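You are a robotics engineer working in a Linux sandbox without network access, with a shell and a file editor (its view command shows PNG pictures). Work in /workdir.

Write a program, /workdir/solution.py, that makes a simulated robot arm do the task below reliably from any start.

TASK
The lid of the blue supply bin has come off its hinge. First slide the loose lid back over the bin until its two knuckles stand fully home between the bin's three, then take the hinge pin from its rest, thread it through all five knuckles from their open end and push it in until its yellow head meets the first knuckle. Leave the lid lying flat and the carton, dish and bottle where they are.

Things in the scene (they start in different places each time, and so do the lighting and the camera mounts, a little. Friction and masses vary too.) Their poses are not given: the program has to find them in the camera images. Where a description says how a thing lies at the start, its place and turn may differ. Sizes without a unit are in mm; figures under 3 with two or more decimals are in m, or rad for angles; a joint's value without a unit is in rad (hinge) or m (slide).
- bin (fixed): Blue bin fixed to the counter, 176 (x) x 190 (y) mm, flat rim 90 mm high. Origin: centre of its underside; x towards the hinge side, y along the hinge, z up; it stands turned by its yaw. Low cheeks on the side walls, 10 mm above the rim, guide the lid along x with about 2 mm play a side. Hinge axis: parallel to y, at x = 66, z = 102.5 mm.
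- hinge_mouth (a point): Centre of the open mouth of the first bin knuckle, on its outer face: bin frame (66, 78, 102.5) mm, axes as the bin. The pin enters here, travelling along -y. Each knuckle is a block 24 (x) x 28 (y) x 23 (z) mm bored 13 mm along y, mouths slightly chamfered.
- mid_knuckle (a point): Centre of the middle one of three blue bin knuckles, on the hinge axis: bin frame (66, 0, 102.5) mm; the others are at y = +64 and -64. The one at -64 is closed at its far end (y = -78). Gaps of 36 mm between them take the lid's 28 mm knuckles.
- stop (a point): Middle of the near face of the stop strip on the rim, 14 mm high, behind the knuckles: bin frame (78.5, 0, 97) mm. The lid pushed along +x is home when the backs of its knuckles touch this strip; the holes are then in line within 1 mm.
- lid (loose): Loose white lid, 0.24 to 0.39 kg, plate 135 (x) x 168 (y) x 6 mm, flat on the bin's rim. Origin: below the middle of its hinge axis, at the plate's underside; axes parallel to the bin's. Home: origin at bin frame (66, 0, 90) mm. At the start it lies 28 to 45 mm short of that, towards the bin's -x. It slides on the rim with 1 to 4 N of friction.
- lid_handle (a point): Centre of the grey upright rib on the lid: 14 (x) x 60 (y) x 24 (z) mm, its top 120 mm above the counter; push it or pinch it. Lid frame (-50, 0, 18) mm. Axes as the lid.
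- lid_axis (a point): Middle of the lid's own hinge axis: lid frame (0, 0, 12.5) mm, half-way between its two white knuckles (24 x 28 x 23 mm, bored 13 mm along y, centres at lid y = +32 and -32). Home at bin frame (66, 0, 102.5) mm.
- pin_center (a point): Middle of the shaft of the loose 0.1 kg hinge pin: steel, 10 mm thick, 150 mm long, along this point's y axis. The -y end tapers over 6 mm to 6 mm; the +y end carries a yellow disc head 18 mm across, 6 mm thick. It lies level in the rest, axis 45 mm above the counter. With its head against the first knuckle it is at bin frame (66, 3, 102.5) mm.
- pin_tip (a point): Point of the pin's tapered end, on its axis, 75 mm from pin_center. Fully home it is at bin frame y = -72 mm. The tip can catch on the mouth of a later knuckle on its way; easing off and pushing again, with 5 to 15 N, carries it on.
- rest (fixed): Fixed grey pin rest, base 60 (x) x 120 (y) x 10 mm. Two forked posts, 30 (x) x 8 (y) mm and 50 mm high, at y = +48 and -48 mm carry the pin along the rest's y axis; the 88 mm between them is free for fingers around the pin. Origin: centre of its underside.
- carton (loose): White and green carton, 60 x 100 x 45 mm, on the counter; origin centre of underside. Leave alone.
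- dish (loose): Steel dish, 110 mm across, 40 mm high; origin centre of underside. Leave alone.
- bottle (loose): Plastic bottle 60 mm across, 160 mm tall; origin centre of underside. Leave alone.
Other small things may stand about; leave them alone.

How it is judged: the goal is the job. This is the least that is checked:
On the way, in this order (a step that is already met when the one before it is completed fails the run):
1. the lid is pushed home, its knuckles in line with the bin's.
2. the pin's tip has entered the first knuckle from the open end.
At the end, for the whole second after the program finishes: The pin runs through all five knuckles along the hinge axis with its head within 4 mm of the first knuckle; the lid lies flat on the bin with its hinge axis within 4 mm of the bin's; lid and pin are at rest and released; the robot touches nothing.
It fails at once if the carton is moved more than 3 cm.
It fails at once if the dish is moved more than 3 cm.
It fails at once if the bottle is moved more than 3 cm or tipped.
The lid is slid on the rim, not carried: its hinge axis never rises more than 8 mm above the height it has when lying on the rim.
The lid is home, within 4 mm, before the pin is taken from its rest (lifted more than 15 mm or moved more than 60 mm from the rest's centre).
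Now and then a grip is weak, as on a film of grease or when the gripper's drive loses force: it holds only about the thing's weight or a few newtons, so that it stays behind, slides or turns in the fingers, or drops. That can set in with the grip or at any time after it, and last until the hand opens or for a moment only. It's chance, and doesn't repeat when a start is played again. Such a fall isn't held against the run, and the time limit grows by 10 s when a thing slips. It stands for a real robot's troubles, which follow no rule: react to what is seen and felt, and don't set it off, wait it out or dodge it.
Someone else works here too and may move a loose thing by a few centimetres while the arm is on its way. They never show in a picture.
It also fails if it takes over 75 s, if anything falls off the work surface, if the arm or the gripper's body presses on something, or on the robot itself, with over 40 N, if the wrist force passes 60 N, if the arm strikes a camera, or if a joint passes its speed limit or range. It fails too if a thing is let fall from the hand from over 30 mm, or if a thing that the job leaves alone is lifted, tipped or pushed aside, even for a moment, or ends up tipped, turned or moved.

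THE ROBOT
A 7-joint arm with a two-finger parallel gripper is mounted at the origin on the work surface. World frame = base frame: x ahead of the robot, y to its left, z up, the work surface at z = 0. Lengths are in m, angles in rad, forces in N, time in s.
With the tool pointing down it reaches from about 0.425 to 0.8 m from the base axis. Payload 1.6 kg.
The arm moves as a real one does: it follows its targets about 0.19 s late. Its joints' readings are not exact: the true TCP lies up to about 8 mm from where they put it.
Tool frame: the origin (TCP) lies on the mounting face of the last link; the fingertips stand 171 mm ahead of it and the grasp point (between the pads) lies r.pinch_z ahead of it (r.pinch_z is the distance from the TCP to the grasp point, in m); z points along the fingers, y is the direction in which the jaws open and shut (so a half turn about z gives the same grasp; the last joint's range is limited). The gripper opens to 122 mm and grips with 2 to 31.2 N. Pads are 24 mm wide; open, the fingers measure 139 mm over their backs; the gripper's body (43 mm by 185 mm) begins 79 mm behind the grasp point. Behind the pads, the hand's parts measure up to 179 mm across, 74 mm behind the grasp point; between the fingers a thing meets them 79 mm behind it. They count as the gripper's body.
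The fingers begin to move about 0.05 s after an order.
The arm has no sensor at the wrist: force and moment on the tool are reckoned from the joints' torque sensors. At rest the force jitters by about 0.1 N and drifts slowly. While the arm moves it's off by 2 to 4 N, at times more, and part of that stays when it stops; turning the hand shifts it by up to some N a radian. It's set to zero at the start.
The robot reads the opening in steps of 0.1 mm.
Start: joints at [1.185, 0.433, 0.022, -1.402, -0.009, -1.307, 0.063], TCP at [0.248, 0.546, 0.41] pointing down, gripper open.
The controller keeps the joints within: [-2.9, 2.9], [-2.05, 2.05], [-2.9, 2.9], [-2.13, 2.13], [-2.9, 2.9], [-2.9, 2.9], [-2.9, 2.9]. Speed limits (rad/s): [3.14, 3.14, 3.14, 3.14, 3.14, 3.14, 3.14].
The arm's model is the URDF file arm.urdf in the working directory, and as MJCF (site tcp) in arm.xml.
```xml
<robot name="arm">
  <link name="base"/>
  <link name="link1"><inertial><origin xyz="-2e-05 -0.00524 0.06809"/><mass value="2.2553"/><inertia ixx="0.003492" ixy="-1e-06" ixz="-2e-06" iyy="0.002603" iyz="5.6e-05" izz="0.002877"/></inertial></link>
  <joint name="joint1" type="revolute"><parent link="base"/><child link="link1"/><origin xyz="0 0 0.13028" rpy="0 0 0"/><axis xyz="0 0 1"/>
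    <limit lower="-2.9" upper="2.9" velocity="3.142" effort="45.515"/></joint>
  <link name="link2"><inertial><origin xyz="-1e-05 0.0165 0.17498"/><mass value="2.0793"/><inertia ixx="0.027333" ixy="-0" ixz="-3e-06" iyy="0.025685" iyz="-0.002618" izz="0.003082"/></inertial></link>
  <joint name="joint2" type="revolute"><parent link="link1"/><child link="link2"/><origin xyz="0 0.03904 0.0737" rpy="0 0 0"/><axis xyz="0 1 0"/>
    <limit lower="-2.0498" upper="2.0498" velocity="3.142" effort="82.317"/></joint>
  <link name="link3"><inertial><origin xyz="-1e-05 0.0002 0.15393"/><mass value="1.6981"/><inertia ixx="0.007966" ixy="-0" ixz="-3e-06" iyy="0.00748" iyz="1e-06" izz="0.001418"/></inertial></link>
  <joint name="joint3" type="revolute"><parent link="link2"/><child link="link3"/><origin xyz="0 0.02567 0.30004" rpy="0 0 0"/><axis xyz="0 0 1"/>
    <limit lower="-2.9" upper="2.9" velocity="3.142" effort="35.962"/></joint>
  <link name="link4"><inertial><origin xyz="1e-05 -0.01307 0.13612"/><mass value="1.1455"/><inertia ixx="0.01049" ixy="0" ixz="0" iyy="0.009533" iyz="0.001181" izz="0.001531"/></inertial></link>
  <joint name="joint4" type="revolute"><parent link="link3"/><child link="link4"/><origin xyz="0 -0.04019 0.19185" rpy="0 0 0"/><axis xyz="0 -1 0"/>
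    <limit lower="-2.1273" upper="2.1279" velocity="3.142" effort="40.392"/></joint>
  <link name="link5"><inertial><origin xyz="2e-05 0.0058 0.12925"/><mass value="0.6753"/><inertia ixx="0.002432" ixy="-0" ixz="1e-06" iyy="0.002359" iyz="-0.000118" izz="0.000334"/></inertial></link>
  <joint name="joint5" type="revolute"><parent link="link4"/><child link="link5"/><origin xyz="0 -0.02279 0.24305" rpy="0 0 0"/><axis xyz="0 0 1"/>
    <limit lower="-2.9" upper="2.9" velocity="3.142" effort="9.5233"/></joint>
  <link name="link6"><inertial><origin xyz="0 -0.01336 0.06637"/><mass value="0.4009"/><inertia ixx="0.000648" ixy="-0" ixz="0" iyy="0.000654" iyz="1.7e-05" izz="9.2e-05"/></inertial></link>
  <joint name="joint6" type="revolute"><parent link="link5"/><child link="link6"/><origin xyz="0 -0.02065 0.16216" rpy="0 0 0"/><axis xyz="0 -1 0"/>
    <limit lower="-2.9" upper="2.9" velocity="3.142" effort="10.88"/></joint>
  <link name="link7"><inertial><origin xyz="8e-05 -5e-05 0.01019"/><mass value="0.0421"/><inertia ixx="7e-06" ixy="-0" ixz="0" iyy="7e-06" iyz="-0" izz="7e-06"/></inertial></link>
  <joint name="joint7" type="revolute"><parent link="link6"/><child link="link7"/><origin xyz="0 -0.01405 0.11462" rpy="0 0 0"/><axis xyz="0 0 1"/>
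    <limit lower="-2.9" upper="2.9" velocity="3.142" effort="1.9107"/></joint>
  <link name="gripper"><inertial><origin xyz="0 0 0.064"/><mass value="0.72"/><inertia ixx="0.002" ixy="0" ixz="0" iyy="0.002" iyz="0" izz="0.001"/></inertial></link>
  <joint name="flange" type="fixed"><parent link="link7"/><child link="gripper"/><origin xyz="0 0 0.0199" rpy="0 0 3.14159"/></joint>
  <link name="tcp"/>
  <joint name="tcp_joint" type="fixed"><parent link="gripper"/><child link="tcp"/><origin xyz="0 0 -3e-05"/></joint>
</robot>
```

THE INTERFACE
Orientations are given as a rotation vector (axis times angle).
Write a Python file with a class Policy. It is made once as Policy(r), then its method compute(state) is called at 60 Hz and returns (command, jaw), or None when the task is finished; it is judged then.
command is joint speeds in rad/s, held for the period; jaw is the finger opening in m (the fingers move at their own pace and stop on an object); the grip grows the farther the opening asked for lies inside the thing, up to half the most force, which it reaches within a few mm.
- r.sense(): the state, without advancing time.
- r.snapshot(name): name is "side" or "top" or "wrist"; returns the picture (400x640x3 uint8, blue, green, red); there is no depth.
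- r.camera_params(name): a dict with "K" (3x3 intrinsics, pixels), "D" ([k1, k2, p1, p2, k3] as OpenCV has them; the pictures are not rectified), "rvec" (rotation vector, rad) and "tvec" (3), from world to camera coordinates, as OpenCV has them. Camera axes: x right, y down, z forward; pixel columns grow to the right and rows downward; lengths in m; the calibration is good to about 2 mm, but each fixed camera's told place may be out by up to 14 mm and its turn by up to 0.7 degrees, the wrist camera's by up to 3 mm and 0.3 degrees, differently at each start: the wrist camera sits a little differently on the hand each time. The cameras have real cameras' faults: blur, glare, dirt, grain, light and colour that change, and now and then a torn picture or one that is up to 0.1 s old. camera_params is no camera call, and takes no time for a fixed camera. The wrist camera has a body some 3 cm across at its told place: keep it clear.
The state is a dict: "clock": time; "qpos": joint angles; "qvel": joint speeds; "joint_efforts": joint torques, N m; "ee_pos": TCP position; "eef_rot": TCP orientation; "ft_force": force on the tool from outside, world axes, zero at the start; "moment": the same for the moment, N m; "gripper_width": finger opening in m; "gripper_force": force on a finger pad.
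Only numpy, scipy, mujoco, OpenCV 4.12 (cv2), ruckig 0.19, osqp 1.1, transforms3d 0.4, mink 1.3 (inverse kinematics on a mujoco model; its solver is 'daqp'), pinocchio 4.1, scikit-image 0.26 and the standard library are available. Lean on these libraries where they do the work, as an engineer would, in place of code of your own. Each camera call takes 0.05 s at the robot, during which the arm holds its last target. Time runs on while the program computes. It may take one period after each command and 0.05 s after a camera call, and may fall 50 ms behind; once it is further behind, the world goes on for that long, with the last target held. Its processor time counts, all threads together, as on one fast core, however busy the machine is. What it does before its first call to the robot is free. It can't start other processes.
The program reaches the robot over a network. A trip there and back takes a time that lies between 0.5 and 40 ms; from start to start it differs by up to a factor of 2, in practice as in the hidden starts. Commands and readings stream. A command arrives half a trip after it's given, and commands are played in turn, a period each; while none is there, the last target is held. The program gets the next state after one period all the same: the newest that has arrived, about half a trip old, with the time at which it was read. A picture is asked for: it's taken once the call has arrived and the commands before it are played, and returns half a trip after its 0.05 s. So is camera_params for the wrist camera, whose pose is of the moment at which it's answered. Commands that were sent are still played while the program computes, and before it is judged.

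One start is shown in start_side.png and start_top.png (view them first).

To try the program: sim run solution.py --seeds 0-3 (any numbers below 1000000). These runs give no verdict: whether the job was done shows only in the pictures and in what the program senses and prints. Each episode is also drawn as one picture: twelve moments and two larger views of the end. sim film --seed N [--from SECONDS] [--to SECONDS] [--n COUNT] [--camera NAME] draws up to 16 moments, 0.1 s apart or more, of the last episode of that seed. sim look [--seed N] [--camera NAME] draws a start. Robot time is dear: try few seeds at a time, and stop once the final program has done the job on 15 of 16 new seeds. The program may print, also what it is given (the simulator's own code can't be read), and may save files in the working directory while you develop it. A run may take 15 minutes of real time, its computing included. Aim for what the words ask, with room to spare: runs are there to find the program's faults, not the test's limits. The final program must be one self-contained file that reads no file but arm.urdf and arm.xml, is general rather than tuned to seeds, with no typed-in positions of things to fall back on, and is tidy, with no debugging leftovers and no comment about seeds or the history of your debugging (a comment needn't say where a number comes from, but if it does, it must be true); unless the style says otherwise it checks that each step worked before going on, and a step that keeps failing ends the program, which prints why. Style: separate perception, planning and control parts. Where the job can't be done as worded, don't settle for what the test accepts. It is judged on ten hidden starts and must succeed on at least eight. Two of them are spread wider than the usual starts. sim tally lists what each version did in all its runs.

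```bash
cd /workdir; ls -la; cat arm.xml; sim --help; nproc
```

View /workdir/start_side.png

View /workdir/start_top.png

```text
total 644
drwxr-xr-x  3 agent agent   4096 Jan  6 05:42 .
drwxr-xr-x 23 root  root    4096 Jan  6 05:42 ..
-rw-r--r--  1 agent agent   3450 Jan  1  1970 arm.urdf
-rw-r--r--  1 agent agent   2392 Jan  1  1970 arm.xml
drwxr-xr-x  2 agent agent   4096 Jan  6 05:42 pics
-rw-r--r--  1 agent agent 341660 Jan  1  1970 start_side.png
-rw-r--r--  1 agent agent 294388 Jan  1  1970 start_top.png
<mujoco model="arm">
  <compiler angle="radian" eulerseq="XYZ"/>
  <worldbody>
    <body name="link1" pos="0 0 0.13028" euler="0 0 0">
      <joint name="joint1" axis="0 0 1" range="-2.9 2.9" armature="0.234"/>
      <inertial pos="-2e-05 -0.00524 0.06809" mass="2.2553" fullinertia="0.003492 0.002603 0.002877 -1e-06 -2e-06 5.6e-05"/>
      <body name="link2" pos="0 0.03904 0.0737" euler="0 0 0">
        <joint name="joint2" axis="0 1 0" range="-2.0498 2.0498" armature="0.406"/>
        <inertial pos="-1e-05 0.0165 0.17498" mass="2.0793" fullinertia="0.027333 0.025685 0.003082 -0 -3e-06 -0.002618"/>
        <body name="link3" pos="0 0.02567 0.30004" euler="0 0 0">
          <joint name="joint3" axis="0 0 1" range="-2.9 2.9" armature="0.0949"/>
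          <inertial pos="-1e-05 0.0002 0.15393" mass="1.6981" fullinertia="0.007966 0.00748 0.001418 -0 -3e-06 1e-06"/>
          <body name="link4" pos="0 -0.04019 0.19185" euler="0 0 0">
            <joint name="joint4" axis="0 -1 0" range="-2.1273 2.1279" armature="0.101"/>
            <inertial pos="1e-05 -0.01307 0.13612" mass="1.1455" fullinertia="0.01049 0.009533 0.001531 0 0 0.001181"/>
            <body name="link5" pos="0 -0.02279 0.24305" euler="0 0 0">
              <joint name="joint5" axis="0 0 1" range="-2.9 2.9" armature="0.0191"/>
              <inertial pos="2e-05 0.0058 0.12925" mass="0.6753" fullinertia="0.002432 0.002359 0.000334 -0 1e-06 -0.000118"/>
              <body name="link6" pos="0 -0.02065 0.16216" euler="0 0 0">
                <joint name="joint6" axis="0 -1 0" range="-2.9 2.9" armature="0.0193"/>
                <inertial pos="0 -0.01336 0.06637" mass="0.4009" fullinertia="0.000648 0.000654 9.2e-05 -0 0 1.7e-05"/>
                <body name="link7" pos="0 -0.01405 0.11462" euler="0 0 0">
                  <joint name="joint7" axis="0 0 1" range="-2.9 2.9" armature="0.00217"/>
                  <inertial pos="8e-05 -5e-05 0.01019" mass="0.0421" fullinertia="7e-06 7e-06 7e-06 -0 0 -0"/>
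                  <body name="gripper" pos="0 0 0.0199" euler="0 0 3.14159">
                    <inertial pos="0 0 0.064" mass="0.72" diaginertia="0.002 0.002 0.001"/>
                    <site name="tcp" pos="0 0 -3e-05"/>
                  </body>
                </body>
              </body>
            </body>
          </body>
        </body>
      </body>
    </body>
  </worldbody>
</mujoco>usage: sim [-h] {run,look,film,tally} ...

positional arguments:
  {run,look,film,tally}

options:
  -h, --help            show this help message and exit
4
```

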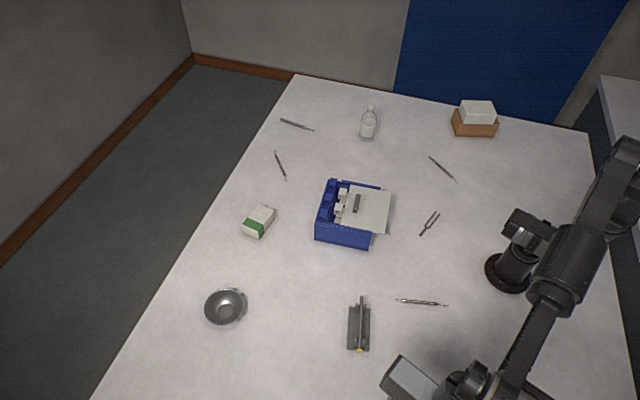

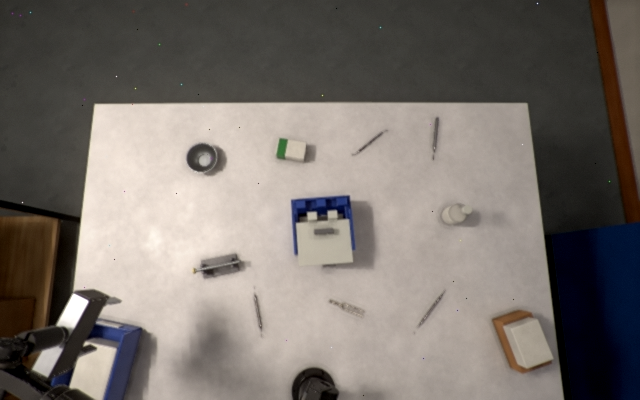

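```bash
cd /workdir; sim run --help; sim look --help; sim film --help; sim tally; for s in 1 2 3; do sim look --seed $s; done; sim look --seed 1 --camera wrist; ls pics; python3 -c "import cv2,mujoco;print(mujoco.__version__)"; python3 -c "import matplotlib"
```

```text
usage: sim run [-h] [--seeds SEEDS] [--film] program

positional arguments:
  program

options:
  -h, --help     show this help message and exit
  --seeds SEEDS
  --film
usage: sim look [-h] [--seed SEED] [--camera CAMERA]

options:
  -h, --help       show this help message and exit
  --seed SEED
  --camera CAMERA
usage: sim film [-h] [--seed SEED] [--from START] [--to STOP] [--n N]
                [--camera CAMERA]

options:
  -h, --help       show this help message and exit
  --seed SEED
  --from START
  --to STOP
  --n N
  --camera CAMERA
no runs yet
picture: /workdir/pics/look_1.png
picture: /workdir/pics/look_2.png
picture: /workdir/pics/look_3.png
picture: /workdir/pics/look_4.png
look_1.png
look_2.png
look_3.png
look_4.png
3.10.0
Traceback (most recent call last):
  File "<string>", line 1, in <module>
    import matplotlib
ModuleNotFoundError: No module named 'matplotlib'
```

View /workdir/pics/look_1.png

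View /workdir/pics/look_2.png

View /workdir/pics/look_3.png

View /workdir/pics/look_4.png

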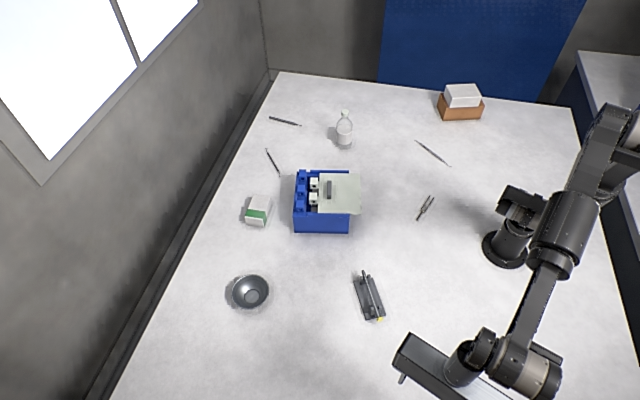

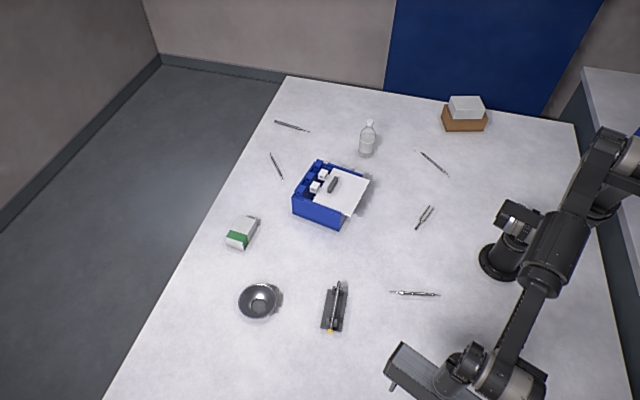

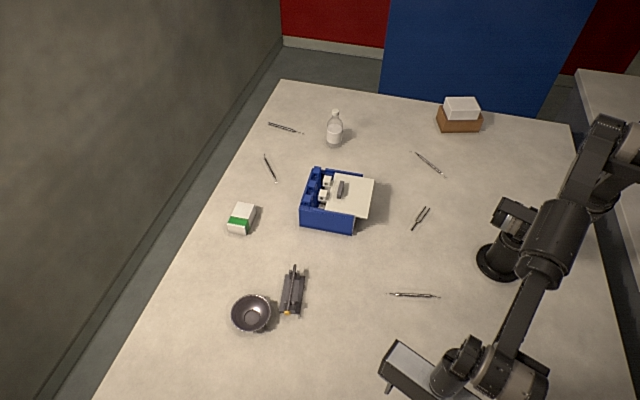

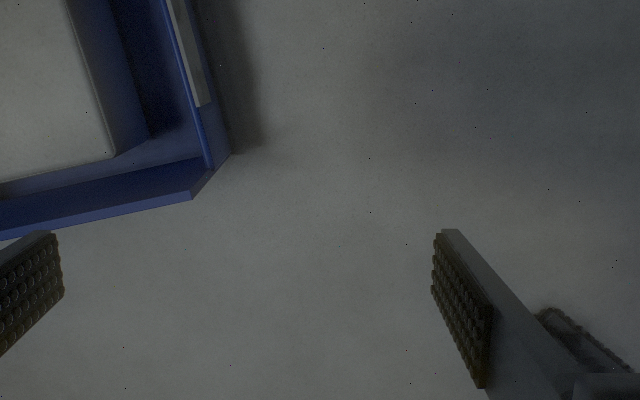

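```bash
cd /workdir; mkdir -p dev data; cat > dev/probe0.py <<'E'
import numpy as np, cv2, pickle, os, time
from scipy.spatial.transform import Rotation as Rot
np.set_printoptions(precision=4,suppress=True,linewidth=150)
class Policy:
    def __init__(s,r):
        s.r=r
        print(r.pinch_z,[a for a in dir(r) if a[0]!='_'], os.getcwd())
        st=r.sense(); print(st)
        d={}
        for c in ['side','top','wrist']:
            p=r.camera_params(c); im=r.snapshot(c); d[c]=(p,im)
            R=Rot.from_rotvec(np.ravel(p['rvec'])).as_matrix(); C=-R.T@np.ravel(p['tvec'])
            print(c,p,C)
        Rt=Rot.from_rotvec(st['eef_rot']).as_matrix()
        print('Rt',Rt); print('cam in tool',Rt.T@(C-st['ee_pos']),'\n',Rt.T@R.T)
        pickle.dump(d,open('data/start_%d.pkl'%(time.time()*1000),'wb'))
    def compute(s,st): return None
E
sim run dev/probe0.py --seeds 0-1; ls data
```

```text
seed 0: ran (1.48 s)
  peaks (forces smoothed over 0.04 s; joint_speed as a share of its limit): {'wrist_N': 0.05, 'joint_speed': 0.0}
  printed:
    0.1597 ['Unreachable', 'camera_params', 'pinch_z', 'sense', 'snapshot'] /workdir
    {'clock': 0.0, 'qpos': array([ 1.1836,  0.4331,  0.0259, -1.4021, -0.006 , -1.305 ,  0.064 ]), 'qvel': array([-0.0025, -0.0022, -0.0021,  0.0018, -0.0022,  0.0009,  0.0009]), 'joint_efforts': array([ -0.1892, -25.9039,  -0.9294,  10.7254,  -0.4032,   0.0013,   0.0274]), 'ee_pos': array([0.2468, 0.5473, 0.4093]), 'eef_rot': array([-2.6367, -1.699 ,  0.0028]), 'ft_force': array([0., 0., 0.]), 'moment': array([-0.0029, -0.0019, -0.0043]), 'gripper_force': 0.0, 'gripper_width': 0.121968}
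    side {'K': array([[392.58,   0.  , 317.79],
           [  0.  , 392.03, 199.69],
           [  0.  ,   0.  ,   1.  ]]), 'D': array([-0.0553,  0.0612, -0.0003,  0.0012, -0.0208]), 'rvec': array([ 0.3998, -2.8658,  1.02  ]), 'tvec': array([0.5707, 0.1862, 1.1954])} [0.4051 0.7439 1.0353]
    top {'K': array([[361.7583,   0.    , 316.2333],
           [  0.    , 361.3083, 201.15  ],
           [  0.    ,   0.    ,   1.    ]]), 'D': array([-0.0552,  0.0623, -0.0002,  0.0015, -0.0211]), 'rvec': array([ 2.1117, -2.1391,  0.1996]), 'tvec': array([-0.0046,  0.6094,  1.1218])} [ 0.3926 -0.0084  1.2148]
    wrist {'K': array([[489.59,   0.  , 316.41],
           [  0.  , 489.59, 177.19],
           [  0.  ,   0.  ,   1.  ]]), 'D': array([0., 0., 0., 0., 0.]), 'rvec': array([-2.8319,  0.6104,  0.0844]), 'tvec': array([-0.0175,  0.5495,  0.5433])} [0.2929 0.5995 0.3902]
    Rt [[ 0.4132  0.9106 -0.0042]
     [ 0.9106 -0.4132  0.0032]
     [ 0.0012 -0.0051 -1.    ]]
    cam in tool [0.0665 0.0205 0.019 ] 
     [[ 0.0008 -0.9686 -0.2487]
     [ 1.      0.0008  0.    ]
     [ 0.0001 -0.2487  0.9686]]
seed 1: ran (1.48 s)
  peaks (forces smoothed over 0.04 s; joint_speed as a share of its limit): {'wrist_N': 0.05, 'joint_speed': 0.0}
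  printed:
    0.1597 ['Unreachable', 'camera_params', 'pinch_z', 'sense', 'snapshot'] /workdir
    {'clock': 0.0, 'qpos': array([ 1.1837,  0.4331,  0.0259, -1.4021, -0.006 , -1.305 ,  0.064 ]), 'qvel': array([-0.0024, -0.0018, -0.    ,  0.0027, -0.0021,  0.0001,  0.0013]), 'joint_efforts': array([ -0.1859, -25.8789,  -0.9174,  10.7551,  -0.381 ,   0.0109,   0.027 ]), 'ee_pos': array([0.2468, 0.5473, 0.4093]), 'eef_rot': array([-2.6367, -1.699 ,  0.0028]), 'ft_force': array([0., 0., 0.]), 'moment': array([ 0.0043, -0.0098,  0.0029]), 'gripper_force': 0.0, 'gripper_width': 0.121968}
    side {'K': array([[392.58,   0.  , 317.79],
           [  0.  , 392.03, 199.69],
           [  0.  ,   0.  ,   1.  ]]), 'D': array([-0.0553,  0.0612, -0.0003,  0.0012, -0.0208]), 'rvec': array([ 0.3265, -2.8639,  1.0127]), 'tvec': array([0.578 , 0.1568, 1.2178])} [0.4049 0.7574 1.0507]
    top {'K': array([[361.7583,   0.    , 316.2333],
           [  0.    , 361.3083, 201.15  ],
           [  0.    ,   0.    ,   1.    ]]), 'D': array([-0.0552,  0.0623, -0.0002,  0.0015, -0.0211]), 'rvec': array([ 2.0942, -2.1375,  0.1973]), 'tvec': array([0.0245, 0.5949, 1.136 ])} [0.3652 0.0052 1.2295]
    wrist {'K': array([[489.59,   0.  , 316.41],
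           [  0.  , 489.59, 177.19],
           [  0.  ,   0.  ,   1.  ]]), 'D': array([0., 0., 0., 0., 0.]), 'rvec': array([-2.832 ,  0.6104,  0.0843]), 'tvec': array([-0.0175,  0.5495,  0.5433])} [0.2929 0.5995 0.3902]
    Rt [[ 0.4132  0.9106 -0.0042]
     [ 0.9106 -0.4132  0.0032]
     [ 0.0012 -0.0051 -1.    ]]
    cam in tool [0.0665 0.0205 0.019 ] 
     [[ 0.0008 -0.9686 -0.2487]
     [ 1.      0.0008  0.0001]
     [ 0.0001 -0.2487  0.9686]]
2 run
start_1799214227610.pkl
start_1799214228721.pkl
```

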